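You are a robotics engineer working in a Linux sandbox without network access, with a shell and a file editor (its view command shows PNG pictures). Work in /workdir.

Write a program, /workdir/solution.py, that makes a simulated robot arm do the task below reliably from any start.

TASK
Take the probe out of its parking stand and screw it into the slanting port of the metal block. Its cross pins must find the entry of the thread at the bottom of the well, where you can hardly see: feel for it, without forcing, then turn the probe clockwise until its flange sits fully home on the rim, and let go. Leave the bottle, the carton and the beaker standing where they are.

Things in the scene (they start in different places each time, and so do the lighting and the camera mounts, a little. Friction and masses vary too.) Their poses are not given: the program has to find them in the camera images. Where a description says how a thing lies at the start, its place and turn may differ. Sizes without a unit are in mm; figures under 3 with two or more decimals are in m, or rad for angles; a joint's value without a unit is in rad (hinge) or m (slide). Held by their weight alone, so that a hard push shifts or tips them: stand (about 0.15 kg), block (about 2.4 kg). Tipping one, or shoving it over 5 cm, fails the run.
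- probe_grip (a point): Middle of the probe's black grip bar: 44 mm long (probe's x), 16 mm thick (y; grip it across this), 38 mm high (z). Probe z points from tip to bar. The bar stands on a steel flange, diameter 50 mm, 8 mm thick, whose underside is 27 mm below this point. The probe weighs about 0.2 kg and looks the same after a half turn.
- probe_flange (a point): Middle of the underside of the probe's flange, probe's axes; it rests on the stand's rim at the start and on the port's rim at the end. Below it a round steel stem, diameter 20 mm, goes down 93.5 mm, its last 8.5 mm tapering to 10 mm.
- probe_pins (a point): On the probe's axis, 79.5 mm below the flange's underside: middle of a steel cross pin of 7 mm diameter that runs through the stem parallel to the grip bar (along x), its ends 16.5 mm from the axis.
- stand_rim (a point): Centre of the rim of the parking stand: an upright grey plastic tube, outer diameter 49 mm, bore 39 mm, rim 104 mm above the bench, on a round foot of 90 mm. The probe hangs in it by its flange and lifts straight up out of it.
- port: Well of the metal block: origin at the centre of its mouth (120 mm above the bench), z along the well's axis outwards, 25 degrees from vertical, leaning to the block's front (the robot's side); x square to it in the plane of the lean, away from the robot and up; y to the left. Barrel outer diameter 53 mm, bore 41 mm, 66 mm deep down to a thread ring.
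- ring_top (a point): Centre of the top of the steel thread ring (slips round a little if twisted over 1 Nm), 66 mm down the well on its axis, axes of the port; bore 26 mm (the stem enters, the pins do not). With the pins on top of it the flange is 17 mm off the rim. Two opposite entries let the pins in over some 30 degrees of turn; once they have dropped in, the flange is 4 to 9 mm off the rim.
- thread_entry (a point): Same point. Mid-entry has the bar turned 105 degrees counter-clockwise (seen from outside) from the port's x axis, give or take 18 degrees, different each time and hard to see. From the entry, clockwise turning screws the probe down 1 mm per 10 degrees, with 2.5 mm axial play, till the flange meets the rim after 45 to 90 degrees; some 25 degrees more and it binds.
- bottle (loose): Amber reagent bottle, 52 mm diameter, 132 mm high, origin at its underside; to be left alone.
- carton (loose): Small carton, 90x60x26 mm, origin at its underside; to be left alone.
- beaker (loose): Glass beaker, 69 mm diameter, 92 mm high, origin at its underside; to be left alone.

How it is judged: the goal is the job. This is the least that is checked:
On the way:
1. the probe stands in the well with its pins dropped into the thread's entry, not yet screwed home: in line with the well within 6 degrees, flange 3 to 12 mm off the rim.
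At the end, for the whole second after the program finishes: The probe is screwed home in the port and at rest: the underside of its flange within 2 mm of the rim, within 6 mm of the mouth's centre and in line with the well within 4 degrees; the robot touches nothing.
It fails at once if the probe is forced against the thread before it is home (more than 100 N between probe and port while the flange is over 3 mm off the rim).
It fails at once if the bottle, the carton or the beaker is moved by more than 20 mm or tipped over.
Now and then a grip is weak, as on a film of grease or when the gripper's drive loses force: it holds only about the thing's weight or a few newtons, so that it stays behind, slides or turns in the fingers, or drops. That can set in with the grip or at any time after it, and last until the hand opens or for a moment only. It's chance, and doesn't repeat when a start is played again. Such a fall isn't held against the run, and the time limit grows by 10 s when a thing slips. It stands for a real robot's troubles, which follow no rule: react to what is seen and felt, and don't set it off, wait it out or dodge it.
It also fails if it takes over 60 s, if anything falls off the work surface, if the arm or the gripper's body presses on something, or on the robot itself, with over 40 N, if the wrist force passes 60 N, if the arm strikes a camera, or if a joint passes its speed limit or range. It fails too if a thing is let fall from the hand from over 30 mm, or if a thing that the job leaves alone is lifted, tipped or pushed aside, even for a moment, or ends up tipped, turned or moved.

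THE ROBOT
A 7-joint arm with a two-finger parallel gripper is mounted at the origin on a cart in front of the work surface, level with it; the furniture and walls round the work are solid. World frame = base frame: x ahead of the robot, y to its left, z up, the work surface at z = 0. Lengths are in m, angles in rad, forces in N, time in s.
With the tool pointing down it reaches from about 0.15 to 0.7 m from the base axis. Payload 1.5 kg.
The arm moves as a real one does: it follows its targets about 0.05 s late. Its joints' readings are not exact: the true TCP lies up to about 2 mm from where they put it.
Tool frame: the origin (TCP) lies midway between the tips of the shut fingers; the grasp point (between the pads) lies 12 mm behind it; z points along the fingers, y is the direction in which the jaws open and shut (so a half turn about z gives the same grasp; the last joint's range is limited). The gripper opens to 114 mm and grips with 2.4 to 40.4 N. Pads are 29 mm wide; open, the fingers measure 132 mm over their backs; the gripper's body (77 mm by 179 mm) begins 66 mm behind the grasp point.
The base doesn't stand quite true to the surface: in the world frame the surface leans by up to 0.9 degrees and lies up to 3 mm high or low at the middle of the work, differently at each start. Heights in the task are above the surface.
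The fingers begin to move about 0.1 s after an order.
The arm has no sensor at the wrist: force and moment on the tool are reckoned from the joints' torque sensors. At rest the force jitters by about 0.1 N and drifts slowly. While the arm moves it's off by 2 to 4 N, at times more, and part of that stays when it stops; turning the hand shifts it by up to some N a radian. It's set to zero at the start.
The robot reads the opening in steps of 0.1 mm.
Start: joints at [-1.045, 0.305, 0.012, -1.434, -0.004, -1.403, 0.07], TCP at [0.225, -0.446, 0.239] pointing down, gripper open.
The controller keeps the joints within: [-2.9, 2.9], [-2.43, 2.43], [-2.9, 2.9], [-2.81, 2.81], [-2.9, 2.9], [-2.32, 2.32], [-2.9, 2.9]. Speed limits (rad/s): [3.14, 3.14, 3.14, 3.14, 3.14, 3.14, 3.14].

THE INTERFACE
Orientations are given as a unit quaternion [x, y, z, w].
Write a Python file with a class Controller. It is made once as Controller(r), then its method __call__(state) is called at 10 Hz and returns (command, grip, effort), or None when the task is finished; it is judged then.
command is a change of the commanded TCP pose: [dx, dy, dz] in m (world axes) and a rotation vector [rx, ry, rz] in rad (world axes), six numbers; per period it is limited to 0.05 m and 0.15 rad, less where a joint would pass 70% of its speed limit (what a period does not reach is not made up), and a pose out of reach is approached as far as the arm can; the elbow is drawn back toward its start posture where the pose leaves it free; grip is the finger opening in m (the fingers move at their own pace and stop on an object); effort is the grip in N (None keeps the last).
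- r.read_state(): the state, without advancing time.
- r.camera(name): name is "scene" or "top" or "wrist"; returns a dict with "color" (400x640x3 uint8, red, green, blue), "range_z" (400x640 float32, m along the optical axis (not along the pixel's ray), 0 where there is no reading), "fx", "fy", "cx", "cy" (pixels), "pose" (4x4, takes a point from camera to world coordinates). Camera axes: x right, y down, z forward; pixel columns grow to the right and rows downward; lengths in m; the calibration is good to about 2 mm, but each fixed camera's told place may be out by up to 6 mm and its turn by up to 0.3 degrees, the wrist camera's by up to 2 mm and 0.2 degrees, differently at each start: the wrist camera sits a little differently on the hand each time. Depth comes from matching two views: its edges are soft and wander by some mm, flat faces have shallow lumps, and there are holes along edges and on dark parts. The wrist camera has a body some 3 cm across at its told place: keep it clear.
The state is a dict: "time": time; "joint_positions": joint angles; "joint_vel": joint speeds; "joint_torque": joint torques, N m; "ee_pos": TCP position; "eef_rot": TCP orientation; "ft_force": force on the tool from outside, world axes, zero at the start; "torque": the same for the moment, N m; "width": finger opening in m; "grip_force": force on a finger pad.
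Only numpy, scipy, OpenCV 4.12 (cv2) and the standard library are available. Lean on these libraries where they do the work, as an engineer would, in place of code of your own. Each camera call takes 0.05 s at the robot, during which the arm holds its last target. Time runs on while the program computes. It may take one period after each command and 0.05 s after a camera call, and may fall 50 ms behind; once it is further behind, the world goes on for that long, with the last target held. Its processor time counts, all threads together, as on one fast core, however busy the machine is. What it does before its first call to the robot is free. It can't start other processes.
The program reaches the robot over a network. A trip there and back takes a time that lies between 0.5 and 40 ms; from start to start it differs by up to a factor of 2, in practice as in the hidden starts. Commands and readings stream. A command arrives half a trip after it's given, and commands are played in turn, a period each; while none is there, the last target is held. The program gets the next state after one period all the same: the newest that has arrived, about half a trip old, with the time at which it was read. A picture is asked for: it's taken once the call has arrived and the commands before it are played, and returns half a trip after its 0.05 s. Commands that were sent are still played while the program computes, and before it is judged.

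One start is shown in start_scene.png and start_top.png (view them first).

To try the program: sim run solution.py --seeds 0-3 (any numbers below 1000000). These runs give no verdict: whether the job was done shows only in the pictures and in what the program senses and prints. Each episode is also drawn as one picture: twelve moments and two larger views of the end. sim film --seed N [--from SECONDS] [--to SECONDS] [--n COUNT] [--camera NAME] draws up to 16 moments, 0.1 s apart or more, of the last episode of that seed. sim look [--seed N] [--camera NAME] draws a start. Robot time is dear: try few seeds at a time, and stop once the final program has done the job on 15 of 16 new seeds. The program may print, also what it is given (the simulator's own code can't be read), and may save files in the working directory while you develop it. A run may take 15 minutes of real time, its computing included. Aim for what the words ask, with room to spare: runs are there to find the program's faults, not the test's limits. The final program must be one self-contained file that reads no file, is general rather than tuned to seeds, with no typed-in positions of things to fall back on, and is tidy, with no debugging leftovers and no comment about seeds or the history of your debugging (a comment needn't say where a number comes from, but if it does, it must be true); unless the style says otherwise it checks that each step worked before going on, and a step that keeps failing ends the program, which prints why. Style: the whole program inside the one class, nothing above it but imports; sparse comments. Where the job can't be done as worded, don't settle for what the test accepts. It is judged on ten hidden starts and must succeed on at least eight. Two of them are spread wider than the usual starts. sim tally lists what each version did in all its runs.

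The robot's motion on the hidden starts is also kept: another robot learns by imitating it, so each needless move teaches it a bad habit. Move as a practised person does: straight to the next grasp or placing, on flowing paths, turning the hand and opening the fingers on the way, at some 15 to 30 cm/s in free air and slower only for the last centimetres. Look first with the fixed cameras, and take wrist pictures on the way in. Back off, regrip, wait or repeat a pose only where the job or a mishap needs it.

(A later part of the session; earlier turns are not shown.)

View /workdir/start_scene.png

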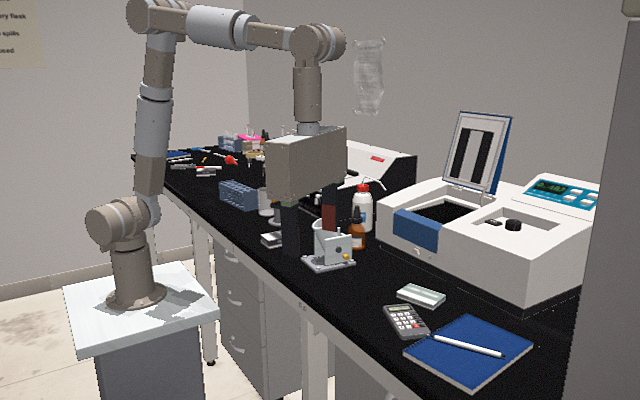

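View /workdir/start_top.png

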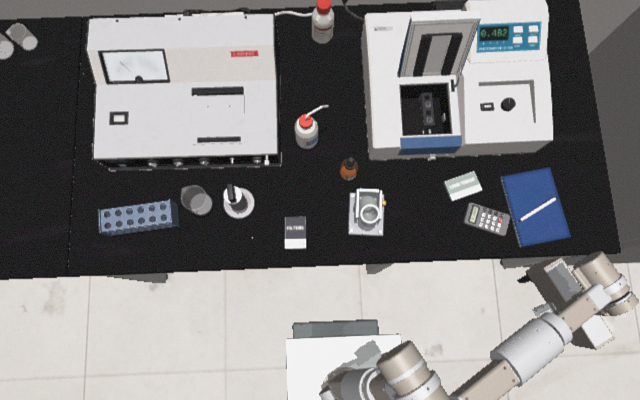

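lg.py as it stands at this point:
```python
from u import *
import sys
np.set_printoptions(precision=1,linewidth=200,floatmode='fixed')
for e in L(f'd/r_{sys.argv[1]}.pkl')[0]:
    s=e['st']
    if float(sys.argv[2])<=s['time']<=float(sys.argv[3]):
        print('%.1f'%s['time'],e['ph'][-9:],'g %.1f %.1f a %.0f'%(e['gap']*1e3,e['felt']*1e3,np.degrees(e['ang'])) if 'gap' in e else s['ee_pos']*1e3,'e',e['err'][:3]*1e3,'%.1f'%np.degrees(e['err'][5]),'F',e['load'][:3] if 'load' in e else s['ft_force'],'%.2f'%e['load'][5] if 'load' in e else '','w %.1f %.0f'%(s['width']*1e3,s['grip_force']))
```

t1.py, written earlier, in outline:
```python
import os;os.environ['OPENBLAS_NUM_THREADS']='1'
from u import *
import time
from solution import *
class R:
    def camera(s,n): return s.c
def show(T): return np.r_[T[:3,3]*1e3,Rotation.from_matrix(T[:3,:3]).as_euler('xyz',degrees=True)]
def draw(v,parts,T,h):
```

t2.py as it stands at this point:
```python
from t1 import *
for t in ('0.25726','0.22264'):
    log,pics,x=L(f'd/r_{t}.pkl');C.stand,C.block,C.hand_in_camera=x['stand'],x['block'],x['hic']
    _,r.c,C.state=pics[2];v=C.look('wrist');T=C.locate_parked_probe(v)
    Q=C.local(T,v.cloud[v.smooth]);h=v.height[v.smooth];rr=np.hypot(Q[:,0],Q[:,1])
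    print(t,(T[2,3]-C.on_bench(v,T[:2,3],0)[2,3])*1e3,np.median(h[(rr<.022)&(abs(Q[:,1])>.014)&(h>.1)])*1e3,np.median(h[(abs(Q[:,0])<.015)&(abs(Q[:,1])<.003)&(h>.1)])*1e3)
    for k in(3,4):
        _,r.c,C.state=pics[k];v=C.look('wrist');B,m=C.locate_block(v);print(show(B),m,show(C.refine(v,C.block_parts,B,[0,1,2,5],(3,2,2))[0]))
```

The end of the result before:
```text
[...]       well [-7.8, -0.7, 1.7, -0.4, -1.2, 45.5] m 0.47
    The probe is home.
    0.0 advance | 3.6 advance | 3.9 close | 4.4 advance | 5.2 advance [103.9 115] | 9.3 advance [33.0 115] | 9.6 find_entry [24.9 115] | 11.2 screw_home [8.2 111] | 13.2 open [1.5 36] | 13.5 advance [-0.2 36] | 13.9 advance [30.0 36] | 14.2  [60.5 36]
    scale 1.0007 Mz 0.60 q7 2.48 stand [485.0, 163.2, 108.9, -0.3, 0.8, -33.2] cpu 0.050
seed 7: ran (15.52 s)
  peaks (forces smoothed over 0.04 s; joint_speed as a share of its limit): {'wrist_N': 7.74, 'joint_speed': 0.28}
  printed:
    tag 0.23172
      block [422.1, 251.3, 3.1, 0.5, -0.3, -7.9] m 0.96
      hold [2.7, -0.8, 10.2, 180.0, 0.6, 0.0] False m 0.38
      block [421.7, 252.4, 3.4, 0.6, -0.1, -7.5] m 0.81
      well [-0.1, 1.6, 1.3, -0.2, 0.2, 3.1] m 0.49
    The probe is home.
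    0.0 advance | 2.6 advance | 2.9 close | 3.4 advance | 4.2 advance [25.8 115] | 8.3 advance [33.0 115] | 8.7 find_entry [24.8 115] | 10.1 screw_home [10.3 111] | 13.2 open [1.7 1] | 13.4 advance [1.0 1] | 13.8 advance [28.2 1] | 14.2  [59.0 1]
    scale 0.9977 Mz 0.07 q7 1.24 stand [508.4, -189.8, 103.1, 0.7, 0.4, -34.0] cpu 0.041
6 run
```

```bash
cd /workdir; sed -i "s/if x!='travel'/if x not in('travel','advance','settle')/" wrap.txt; python3 lg.py 0.23956 10.8 14; python3 lg.py 0.25443 12 14;python3 lg.py 0.21709 11.5 13; cat > t3.py <<'E'
from t1 import *
import sys
log=L('d/r_0.23956.pkl')[0]
for e in log:
    s=e['st']
    if abs(s['joint_vel']).max()>1: print(s['time'],s['ee_pos'],s['joint_positions'],s['joint_vel'])
for t in ('0.23956','0.25443','0.21709','0.22264'):
    log,pics,x=L(f'd/r_{t}.pkl');C.stand,C.block,C.hand_in_camera,C.depth_scale=x['stand'],x['block'],x['hic'],x['scale'];C.angle=log[-1]['ang']
    _,r.c,C.state=pics[-1];v=C.look('wrist');T=C.locate_probe_in_well(v);draw(v,C.probe_parts,C.port@T,75);draw(v,C.block_parts,C.block,110)
    _,r.c,C.state=pics[-2];v=C.look('wrist');C.block=C.locate_block(v);Q=C.local(C.port,v.cloud[v.valid]);rr=np.hypot(Q[:,0],Q[:,1]);m=(abs(rr-.0235)<.0015)&(abs(Q[:,2])<.006);print('rim',np.percentile(Q[m,2],[25,50,75])*1e3)
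    Q=C.local(C.block,v.cloud[v.valid]);m=(abs(Q[:,0]+.025)<.01)&(abs(Q[:,1])<.03)&(Q[:,2]<.02);print('plate',np.median(Q[m,2])*1e3)
save('a.png',4)
E
python3 t3.py; sim film --seed 6 --from 12 --to 14.5 --camera wrist --n 12
```

View /workdir/a.png

```text
10.8 ind_entry g 10.3 12.2 a 115 e [ 0.3  0.0 -0.8] 0.0 F [-0.2  0.3  0.9] 0.04 w 15.8 40
10.9 ind_entry g 9.2 11.2 a 115 e [ 0.3  0.0 -0.9] 0.0 F [-1.7 -0.6  0.8] -0.17 w 15.8 40
11.0 ind_entry g 8.2 10.1 a 115 e [ 0.3  0.0 -0.9] 0.0 F [-1.0 -0.2  1.0] -0.09 w 15.8 40
11.1 ind_entry g 7.0 9.1 a 115 e [ 0.3  0.0 -0.9] 0.0 F [-0.0 -0.0 -0.2] 0.01 w 15.8 40
11.2 crew_home g 6.6 8.2 a 111 e [ 0.6  0.2 -1.0] 0.0 F [ 0.3 -0.2  3.5] -0.02 w 15.8 40
11.3 crew_home g 6.0 7.5 a 107 e [ 1.0  1.8 -0.7] -2.2 F [-0.3 -0.3  3.1] 0.01 w 15.8 40
11.4 crew_home g 5.5 6.9 a 103 e [ 1.3  2.1 -0.5] -2.3 F [-0.2  1.1  3.2] 0.19 w 15.8 40
11.5 crew_home g 5.1 6.4 a 99 e [ 1.7  2.2 -0.3] -2.3 F [-0.7  0.7  3.8] 0.05 w 15.8 40
11.6 crew_home g 4.7 6.0 a 95 e [ 2.0  2.2 -0.1] -2.3 F [ 0.1 -0.3  6.3] -0.04 w 15.8 40
11.7 crew_home g 4.4 5.5 a 91 e [2.3 2.2 0.1] -2.2 F [0.1 0.9 5.9] 0.14 w 15.8 40
11.8 crew_home g 4.0 5.2 a 87 e [2.4 2.1 0.1] -2.2 F [-0.7  1.3  5.1] 0.11 w 15.8 40
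11.9 crew_home g 3.6 4.8 a 83 e [2.4 2.0 0.2] -2.2 F [-0.4  0.5  4.7] 0.02 w 15.8 40
12.0 crew_home g 3.2 4.3 a 79 e [2.5 2.0 0.2] -2.2 F [-0.9  1.2  5.9] 0.07 w 15.8 40
12.1 crew_home g 2.8 4.0 a 75 e [2.6 2.0 0.3] -2.2 F [-1.7  1.6  4.6] 0.02 w 15.8 40
12.2 crew_home g 2.4 3.6 a 71 e [2.6 1.9 0.3] -2.2 F [0.3 0.6 5.7] 0.20 w 15.8 40
12.3 crew_home g 2.2 3.2 a 67 e [2.7 1.9 0.4] -2.2 F [0.2 0.0 7.2] 0.13 w 15.8 40
12.4 crew_home g 1.8 2.8 a 63 e [2.7 1.9 0.5] -2.2 F [-0.4  1.9  5.8] 0.24 w 15.8 40
12.5 crew_home g 1.4 2.4 a 59 e [2.8 1.8 0.6] -2.2 F [0.5 1.0 5.2] 0.32 w 15.8 40
12.6 crew_home g 1.0 2.0 a 55 e [2.8 1.8 0.6] -2.2 F [-1.7  0.6  4.0] -0.01 w 15.8 40
12.7 crew_home g 0.6 1.6 a 51 e [2.9 1.7 0.6] -2.2 F [-1.2  1.7  4.5] 0.16 w 15.8 40
12.8 crew_home g 0.3 1.5 a 47 e [3.0 2.0 0.2] -2.8 F [-2.1  3.3  7.7] 0.15 w 15.8 40
12.9 crew_home g 0.1 1.5 a 43 e [ 2.9  2.4 -0.1] -2.9 F [-0.8  3.3  8.0] 0.37 w 15.8 40
13.0 crew_home g 0.3 1.5 a 39 e [ 3.1  2.8 -0.3] -2.9 F [-2.5  1.8  7.6] 0.10 w 15.8 40
13.1 crew_home g 0.5 1.5 a 36 e [ 3.1  3.2 -0.1] -2.8 F [-1.0  3.6  8.3] 0.41 w 15.8 40
13.2 t_go/open g 0.5 1.5 a 36 e [3.2 3.4 0.2] -2.0 F [-0.0  2.1  7.7] 0.60 w 15.8 40
13.3 t_go/open g 0.5 1.5 a 36 e [2.9 3.4 1.1] -0.4 F [-1.5  1.7  6.5] 0.37 w 15.8 40
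13.4 t_go/open g 0.5 0.7 a 36 e [1.0 0.5 1.3] 0.2 F [-0.6  3.9  2.2] 0.36 w 21.2 0
13.5 o/advance g 0.5 -0.2 a 36 e [-0.7 -2.9  1.6] -0.4 F [0.3 2.3 2.1] 0.35 w 31.7 0
13.6 o/advance g 0.5 0.8 a 36 e [-1.2 -1.8  4.3] 0.0 F [0.7 1.7 1.4] 0.52 w 42.9 0
13.7 o/advance g 0.5 6.5 a 36 e [-1.1 -0.7  6.3] 0.1 F [-0.2  3.2 -0.4] 0.41 w 49.1 0
13.8 o/advance g 0.5 16.6 a 36 e [-2.1  0.5  7.2] 0.1 F [-0.4  2.4  0.1] 0.39 w 49.9 0
13.9 e/advance g 0.5 30.0 a 36 e [-3.4  0.9  8.2] 0.1 F [-0.8  2.6  0.6] 0.31 w 50.0 0
12.1 crew_home g 1.2 1.9 a 51 e [1.7 0.5 0.4] -2.3 F [ 0.5 -2.1  5.1] -0.05 w 15.8 40
12.2 crew_home g 0.9 1.5 a 47 e [1.8 0.4 0.4] -2.3 F [-0.0 -0.8  5.2] -0.06 w 15.8 40
12.2 crew_home g 0.6 1.3 a 43 e [2.0 0.3 0.4] -2.6 F [-0.9 -1.4  7.3] -0.08 w 15.8 40
12.3 crew_home g 0.5 1.2 a 39 e [2.0 0.1 0.2] -2.8 F [-1.6 -1.3 10.6] -0.08 w 15.8 40
12.4 crew_home g 0.7 1.2 a 35 e [2.0 0.0 0.1] -2.8 F [-1.7 -1.3  8.2] -0.06 w 15.8 40
12.6 crew_home g 1.0 1.2 a 32 e [ 1.8 -0.1  0.2] -2.8 F [-1.3 -1.2  8.7] -0.07 w 15.8 40
12.7 crew_home g 1.1 1.2 a 30 e [ 1.7 -0.2  0.4] -2.0 F [-0.4 -0.9  7.9] -0.04 w 15.8 40
12.8 crew_home g 1.2 1.3 a 27 e [ 1.7 -0.3  0.6] -2.0 F [-1.4 -2.3  6.3] -0.09 w 15.8 40
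12.8 crew_home g 1.3 1.3 a 25 e [ 1.7 -0.5  0.7] -2.0 F [-1.8 -2.4  5.8] -0.10 w 15.8 40
12.9 crew_home g 1.4 1.3 a 22 e [ 1.7 -0.6  0.8] -2.0 F [-1.1 -2.2  7.5] -0.07 w 15.8 40
13.1 crew_home g 1.5 1.3 a 20 e [ 1.6 -0.4  0.9] -2.0 F [-2.4 -1.6  5.9] -0.17 w 15.8 40
13.2 crew_home g 1.5 1.3 a 17 e [1.5 0.1 0.9] -2.0 F [-0.6 -1.9  5.1] -0.11 w 15.8 40
13.2 t_go/open g 1.5 1.3 a 17 e [1.6 0.2 0.9] -2.1 F [ 0.1 -2.7  4.2] 0.01 w 15.8 40
13.3 t_go/open g 1.5 1.2 a 17 e [1.3 0.3 1.9] -0.6 F [-0.8 -1.4  4.5] -0.06 w 15.8 40
13.4 t_go/open g 1.5 0.9 a 17 e [1.3 0.0 2.3] -0.1 F [-0.9 -2.1  1.3] -0.20 w 21.2 0
13.6 o/advance g 1.5 0.5 a 17 e [ 0.8 -0.3  2.6] 0.0 F [-0.6 -3.0  0.8] -0.16 w 31.7 0
13.7 o/advance g 1.5 2.2 a 17 e [-0.3 -0.3  4.3] 0.0 F [-0.5 -1.1  1.3] -0.24 w 42.9 0
13.8 o/advance g 1.5 8.4 a 17 e [-1.7  0.1  5.0] -0.0 F [-0.4 -3.1  0.3] -0.15 w 49.1 0
13.8 o/advance g 1.5 18.2 a 17 e [-2.8  0.7  6.1] 0.0 F [-0.3 -2.4  1.2] -0.16 w 49.9 0
13.9 e/advance g 1.5 31.4 a 17 e [-3.6  1.7  7.6] 0.1 F [-1.2 -3.1  0.7] -0.18 w 50.0 0
11.6 crew_home g -0.4 1.6 a 43 e [-0.2 -0.6 -2.0] -3.0 F [-2.2  0.6  7.8] 0.11 w 15.8 40
11.7 crew_home g -0.1 1.6 a 39 e [-0.2 -0.6 -2.3] -3.0 F [-3.0 -0.1 10.0] 0.26 w 15.8 40
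11.8 crew_home g 0.1 1.6 a 36 e [-0.3 -0.6 -2.0] -3.0 F [-5.6 -0.2  8.6] 0.41 w 15.8 40
11.9 crew_home g 0.2 1.6 a 34 e [-0.4 -0.5 -1.8] -2.1 F [-2.7  0.1  6.5] 0.22 w 15.8 40
12.0 crew_home g 0.3 1.6 a 31 e [-0.4 -0.5 -1.7] -2.1 F [-1.9  1.0  7.2] 0.01 w 15.8 40
12.1 crew_home g 0.3 1.6 a 29 e [-0.4 -0.4 -1.6] -2.1 F [-1.7 -0.2  4.8] 0.27 w 15.8 40
12.2 crew_home g 0.4 1.6 a 26 e [-0.4 -0.3 -1.6] -2.1 F [-2.8  0.4  5.6] 0.22 w 15.8 40
12.3 crew_home g 0.4 1.6 a 24 e [-0.5 -0.3 -1.6] -2.1 F [-1.9 -0.4  6.2] 0.30 w 15.8 40
12.4 crew_home g 0.4 1.6 a 21 e [-0.5 -0.2 -1.6] -2.1 F [-2.9  1.6  5.1] 0.06 w 15.8 40
12.5 t_go/open g 0.4 1.6 a 21 e [-0.5 -0.3 -1.5] -2.2 F [-1.7  0.5  3.5] 0.20 w 15.8 40
12.6 t_go/open g 0.4 1.6 a 21 e [-0.9 -0.5 -0.6] -0.7 F [-3.3  0.2  5.0] 0.45 w 15.8 40
12.7 t_go/open g 0.4 1.6 a 21 e [-1.5 -0.5 -0.9] -0.2 F [-1.5  0.5  1.7] 0.22 w 21.2 0
12.8 o/advance g 0.4 1.2 a 21 e [-1.7 -0.8 -0.5] -0.1 F [-2.2  1.7  2.1] 0.20 w 31.7 0
12.9 o/advance g 0.4 2.1 a 21 e [-2.2 -0.6  2.4] -0.0 F [-1.0  1.8  0.6] -0.03 w 42.9 0
13.0 o/advance g 0.4 7.5 a 21 e [-2.9  0.0  4.4] 0.1 F [-0.3  1.1  0.3] -0.00 w 49.1 0
5.5833 [0.48 0.14 0.28] [ 0.23  0.28  0.19 -1.35 -0.09 -1.52  0.77] [-0.12 -0.2  -0.02 -0.28 -0.22  0.05 -1.26]
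5.6833 [0.48 0.12 0.28] [ 0.22  0.26  0.18 -1.38 -0.11 -1.51  0.64] [-0.13 -0.22 -0.04 -0.34 -0.22  0.14 -1.3 ]
5.7833 [0.48 0.1  0.28] [ 0.2   0.24  0.18 -1.42 -0.13 -1.49  0.51] [-0.13 -0.24 -0.05 -0.35 -0.2   0.24 -1.31]
5.8833 [0.47 0.09 0.28] [ 0.19  0.21  0.17 -1.45 -0.15 -1.47  0.38] [-0.13 -0.25 -0.07 -0.37 -0.19  0.26 -1.33]
5.9833 [0.47 0.07 0.28] [ 0.18  0.19  0.16 -1.49 -0.17 -1.44  0.24] [-0.13 -0.26 -0.09 -0.38 -0.17  0.3  -1.35]
6.0833 [0.47 0.05 0.28] [ 0.17  0.16  0.15 -1.53 -0.19 -1.41  0.11] [-0.13 -0.27 -0.11 -0.38 -0.14  0.34 -1.37]
6.1833 [0.47 0.04 0.28] [ 0.15  0.13  0.14 -1.57 -0.2  -1.37 -0.03] [-0.14 -0.27 -0.14 -0.38 -0.11  0.37 -1.4 ]
6.2833 [0.46 0.02 0.28] [ 0.14  0.11  0.12 -1.6  -0.21 -1.34 -0.17] [-0.14 -0.27 -0.16 -0.37 -0.08  0.39 -1.43]
6.3833 [0.46 0.01 0.28] [ 0.12  0.08  0.11 -1.64 -0.21 -1.3  -0.32] [-0.15 -0.26 -0.19 -0.35 -0.04  0.41 -1.48]
6.4833 [ 0.46 -0.01  0.28] [ 0.11  0.05  0.09 -1.67 -0.22 -1.25 -0.47] [-0.16 -0.25 -0.22 -0.33 -0.01  0.42 -1.53]
6.5833 [ 0.46 -0.03  0.28] [ 0.09  0.03  0.06 -1.7  -0.21 -1.21 -0.62] [-0.17 -0.23 -0.25 -0.3   0.06  0.42 -1.59]
6.6833 [ 0.45 -0.04  0.28] [ 0.08  0.01  0.03 -1.73 -0.2  -1.17 -0.79] [-0.18 -0.21 -0.28 -0.26  0.13  0.42 -1.66]
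6.7833 [ 0.45 -0.06  0.28] [ 0.06 -0.01  0.   -1.76 -0.19 -1.13 -0.96] [-0.19 -0.18 -0.32 -0.22  0.2   0.4  -1.74]
6.8833 [ 0.45 -0.08  0.28] [ 0.04 -0.03 -0.03 -1.78 -0.16 -1.09 -1.13] [-0.2  -0.14 -0.35 -0.16  0.28  0.37 -1.83]
6.9833 [ 0.45 -0.09  0.28] [ 0.02 -0.04 -0.07 -1.79 -0.13 -1.06 -1.32] [-0.22 -0.09 -0.39 -0.11  0.36  0.32 -1.92]
7.0833 [ 0.44 -0.11  0.28] [-0.   -0.05 -0.11 -1.8  -0.09 -1.03 -1.52] [-0.23 -0.04 -0.44 -0.04  0.45  0.26 -2.02]
7.1833 [ 0.44 -0.13  0.28] [-0.03 -0.05 -0.15 -1.8  -0.04 -1.01 -1.72] [-0.27  0.01 -0.42  0.    0.55  0.18 -2.12]
7.2833 [ 0.43 -0.14  0.28] [-0.06 -0.05 -0.19 -1.8   0.02 -1.   -1.94] [-0.29  0.07 -0.42  0.05  0.63  0.06 -2.18]
7.3833 [ 0.43 -0.16  0.28] [-0.09 -0.04 -0.23 -1.79  0.07 -0.99 -2.14] [-0.29  0.14 -0.31  0.09  0.44  0.08 -1.7 ]
7.4833 [ 0.43 -0.17  0.27] [-0.11 -0.02 -0.25 -1.78  0.12 -0.99 -2.29] [-0.24  0.16 -0.14  0.04  0.45  0.09 -1.2 ]
rim [-2.83 -0.85  0.2 ]
plate 10.123897612608909
rim [-2.89 -1.37  0.09]
plate 10.14039932178925
rim [-3.01 -0.84  0.56]
plate 9.859128085618066
rim [-3.33 -0.97  0.07]
plate 9.952285361430002
picture: /workdir/pics/part_0_6.png
```

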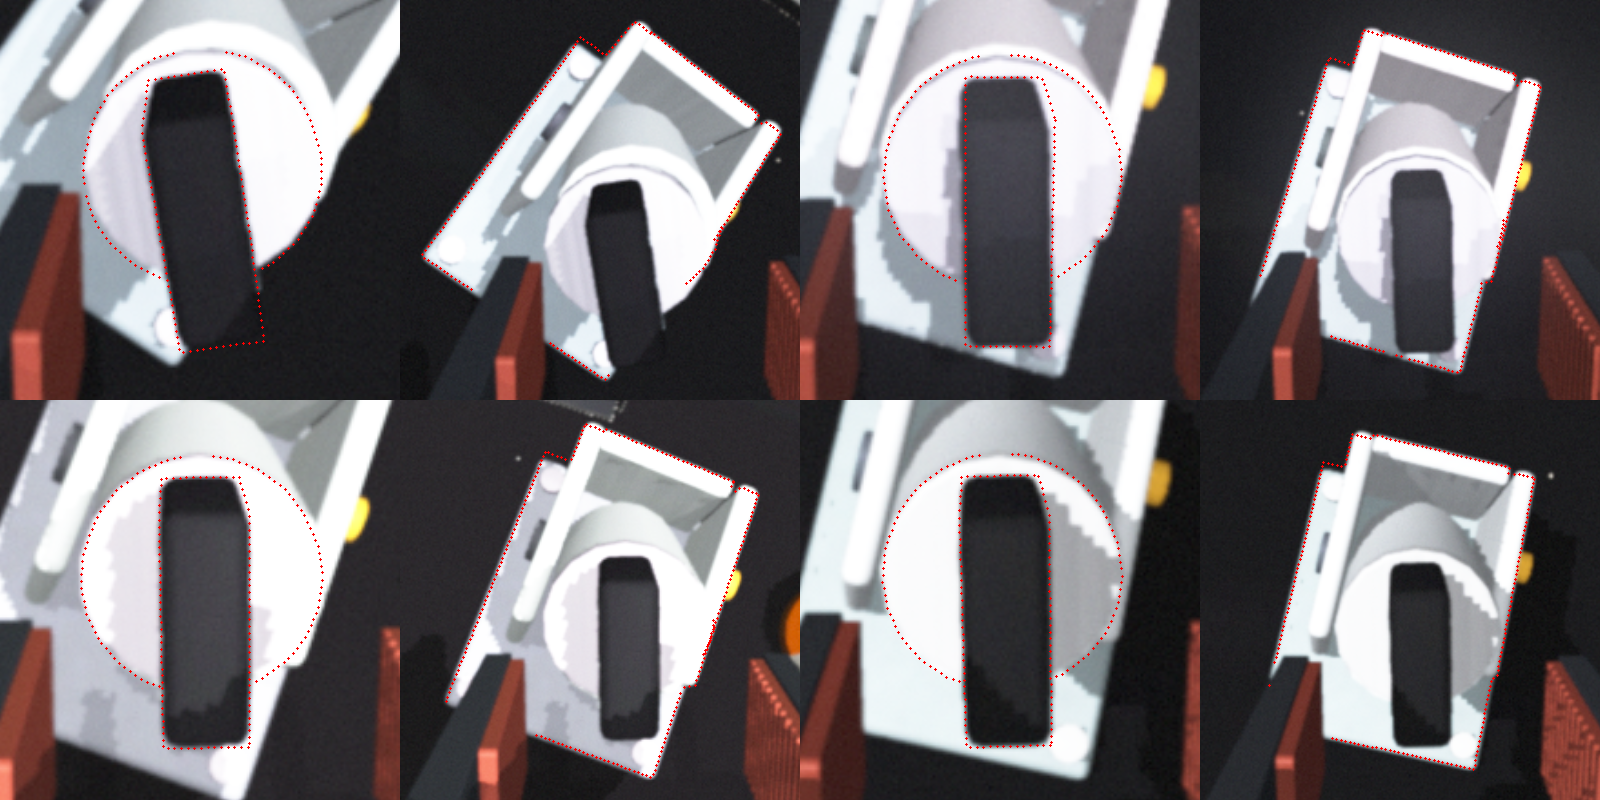

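```bash
cd /workdir; cat > t4.py <<'E'
from t1 import *
import glob
from scipy.optimize import least_squares
np.set_printoptions(precision=3)
for f in sorted(glob.glob('d/r_*.pkl')):
    log=[e for e in L(f)[0] if e['ph'].startswith(('screw','find_e'))][:-4]
    W=np.diff([e['load'] for e in log],axis=0);j=np.diff([e['st']['joint_torque'] for e in log],axis=0)
    w=np.linalg.lstsq(W[:,:2],W[:,5],rcond=None)[0]
    print(f,W.std(0)/1.41,w,(W[:,5]-W[:,:2]@w).std()/1.41,j.std(0)/1.41)
for t in ('0.25726','0.23956'):
  log=[e for e in L(f'd/r_{t}.pkl')[0] if e['ph'].startswith(('screw','let'))]
  print(np.array([[e['st']['joint_torque'][6],e['load'][5],np.degrees(e['err'][5])] for e in log]).T.round(2))
# block dimensions
V=[]
for t,B,sc in(('0.241',[.5,-.1215,-14],.997),('0.221',[.417,.242,2],1)):
    for i in (0,1,2,11,12):
        v=C.develop(L(f'd/ex_{t}.pkl')[1][i][0],sc);C.block=C.pose([*B[:2],0],[0,0,np.radians(B[2])]);V.append([v,C.locate_block(v)])
for f in sorted(glob.glob('d/r_*.pkl')):
    log,pics,x=L(f);v=C.develop(pics[3][1],x.get('scale',1));C.block=x['block'];V.append([v,C.locate_block(v)])
box=lambda *s:np.array(list(itertools.product(*s)))/1000
barrel=C.block_parts[4]
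def parts(g): return [(box(g[0:2],(-g[2],g[2]),(1,9)),False),(box((-7.5,g[3]),(28,g[4]),(9,g[5])),False),(box((-7.5,g[3]),(-g[4],-28),(9,g[5])),False),(box((70,g[6]),(-28,28),(9,g[7])),False),barrel]
g=np.array([-42,82,49,70,35.5,84,78,68.])
for it in range(4):
    E=[C.match_edges(v,parts(g),T,3)[2] for v,T in V]
    def f(p):
        out=[];P=parts(p[:8])
        for k,(v,T) in enumerate(V):
            d=p[8+3*k:11+3*k];T=T@C.pose([d[0]/1e3,d[1]/1e3,0],[0,0,d[2]/57]);D=[]
            for c,_ in P:
                px=C.project(v,C.apply(T,c));h=px[cv2.convexHull(px.astype('f'),returnPoints=False).ravel()];s=np.roll(h,-1,0)-h;n=s[:,::-1]*(1,-1)/np.linalg.norm(s,axis=1)[:,None]
                D.append((E[k]@n.T-(h*n).sum(1)).max(1))
            out.append(np.min(D,0))
        return np.concatenate(out)
    p=least_squares(f,np.r_[g,np.zeros(3*len(V))],loss='cauchy',f_scale=.6,max_nfev=12).x;g=p[:8];print(g,np.median(abs(f(p))))
    for k,x in enumerate(V): d=p[8+3*k:11+3*k];x[1]=x[1]@C.pose([d[0]/1e3,d[1]/1e3,0],[0,0,d[2]/57])
for v,T in V: print(show(T))
E
python3 t4.py
```

```text
d/r_0.21709.pkl [0.739 0.588 1.18  0.209 0.264 0.126] [ 0.053 -0.159] 0.07780698544440816 [0.279 0.423 0.304 0.498 0.256 0.349 0.124]
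d/r_0.22074.pkl [0.665 0.524 1.25  0.057 0.069 0.028] [-0.033  0.014] 0.015041295240945244 [0.276 0.444 0.257 0.362 0.092 0.127 0.031]
d/r_0.22264.pkl [0.499 0.718 0.857 0.038 0.07  0.047] [0.008 0.06 ] 0.016200227984671765 [0.32  0.369 0.439 0.346 0.092 0.114 0.05 ]
d/r_0.23172.pkl [0.595 0.769 0.866 0.106 0.073 0.043] [-0.041 -0.025] 0.028759201032141 [0.326 0.325 0.341 0.409 0.088 0.201 0.056]
d/r_0.23956.pkl [0.645 0.595 0.801 0.121 0.144 0.1  ] [0.091 0.131] 0.04173469109513528 [0.503 0.502 0.434 0.546 0.106 0.239 0.1  ]
d/r_0.25443.pkl [0.658 0.553 0.839 0.084 0.106 0.032] [0.035 0.029] 0.016887687424405055 [0.41  0.423 0.34  0.471 0.131 0.205 0.041]
d/r_0.25726.pkl [0.638 0.681 0.988 0.065 0.057 0.049] [-0.054  0.031] 0.033152243477485493 [0.282 0.395 0.288 0.407 0.043 0.13  0.052]
[[ 0.02  0.18  0.08  0.27  0.21  0.2   0.2   0.21  0.28  0.39  0.33  0.36  0.31  0.3   0.32  0.35  0.33  0.39  0.44  0.41  0.54  0.5   0.5   0.45
   0.54  0.53  0.77  0.76  1.03  0.98  0.34  0.46  0.46  0.44  0.52  0.44  0.42  0.42  0.38]
 [-0.09 -0.04 -0.17  0.01 -0.04 -0.06  0.01 -0.01  0.    0.14  0.1   0.15  0.05  0.06  0.1   0.07  0.08  0.17  0.2   0.17  0.27  0.27  0.28  0.22
   0.33  0.25  0.48  0.47  0.78  0.67  0.16  0.25  0.26  0.22  0.29  0.21  0.2   0.19  0.14]
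 [ 0.12 -2.01 -2.08 -2.1  -2.11 -2.1  -2.12 -2.14 -2.14 -2.17 -2.2  -2.24 -2.27 -2.33 -2.38 -2.41 -2.42 -2.47 -2.99 -3.   -3.   -3.   -3.01 -3.08
  -3.16 -3.29 -3.62 -3.96 -4.28 -2.13 -0.28  0.25  0.32  0.3   0.18  0.01 -0.11 -0.12  0.1 ]]
[[-0.82 -0.77 -0.59 -0.75 -0.85 -0.67 -0.69 -0.8  -0.72 -0.8  -0.63 -0.65 -0.54 -0.45 -0.81 -0.63 -0.64 -0.43 -0.66 -0.39 -0.16 -0.43 -0.43 -0.46
  -0.28 -0.39 -0.44 -0.49 -0.6  -0.47]
 [-0.02  0.01  0.19  0.05 -0.04  0.14  0.11  0.02  0.07  0.02  0.2   0.13  0.24  0.32 -0.01  0.16  0.15  0.37  0.1   0.41  0.6   0.37  0.36  0.35
   0.52  0.41  0.39  0.31  0.2   0.3 ]
 [ 0.01 -2.16 -2.33 -2.29 -2.26 -2.22 -2.2  -2.19 -2.2  -2.2  -2.19 -2.2  -2.2  -2.21 -2.2  -2.21 -2.79 -2.88 -2.86 -2.82 -1.97 -0.42  0.25 -0.38
   0.03  0.11  0.12  0.08  0.02  0.04]]
[-40.352  80.65   49.506  73.099  34.8    84.373  80.22   67.337] 0.18880310185393512
[-40.338  80.508  49.488  72.705  34.729  84.624  80.239  67.323] 0.1508190694399616
[-40.339  80.48   49.486  72.616  34.727  84.621  80.249  67.304] 0.1429037577951462
[-40.334  80.478  49.485  72.619  34.722  84.639  80.25   67.312] 0.1464478042063604
[ 498.126 -119.907    3.211    0.686    0.372  -13.872]
[ 497.951 -120.11     3.029    0.601    0.44   -13.751]
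[ 498.433 -121.432    3.08     0.33     0.476  -13.907]
[ 498.081 -121.525    2.27     0.34     0.434  -13.966]
[ 498.382 -121.313    2.296    0.343    0.393  -13.874]
[416.173 244.866  -1.785   0.328  -0.671   2.417]
[415.923 242.672  -1.782   0.217  -0.636   2.234]
[415.132 242.459  -1.519   0.018  -0.601   2.087]
[415.387 241.545  -2.624   0.045  -0.675   2.127]
[415.382 241.455  -2.635   0.033  -0.778   2.201]
[530.072 147.422  -0.816   0.683   0.206  -6.11 ]
[415.423 241.296  -2.602   0.031  -0.729   2.327]
[ 497.643 -166.781   -3.041    0.757    0.053  -11.668]
[420.41  251.354   3.099   0.478  -0.342  -7.901]
[ 495.14  -174.148    3.302    0.112    0.774   -3.566]
[ 497.322 -203.175    2.578   -0.288    0.648  -12.123]
[441.562 116.531   0.482   0.001   0.865  12.924]
```

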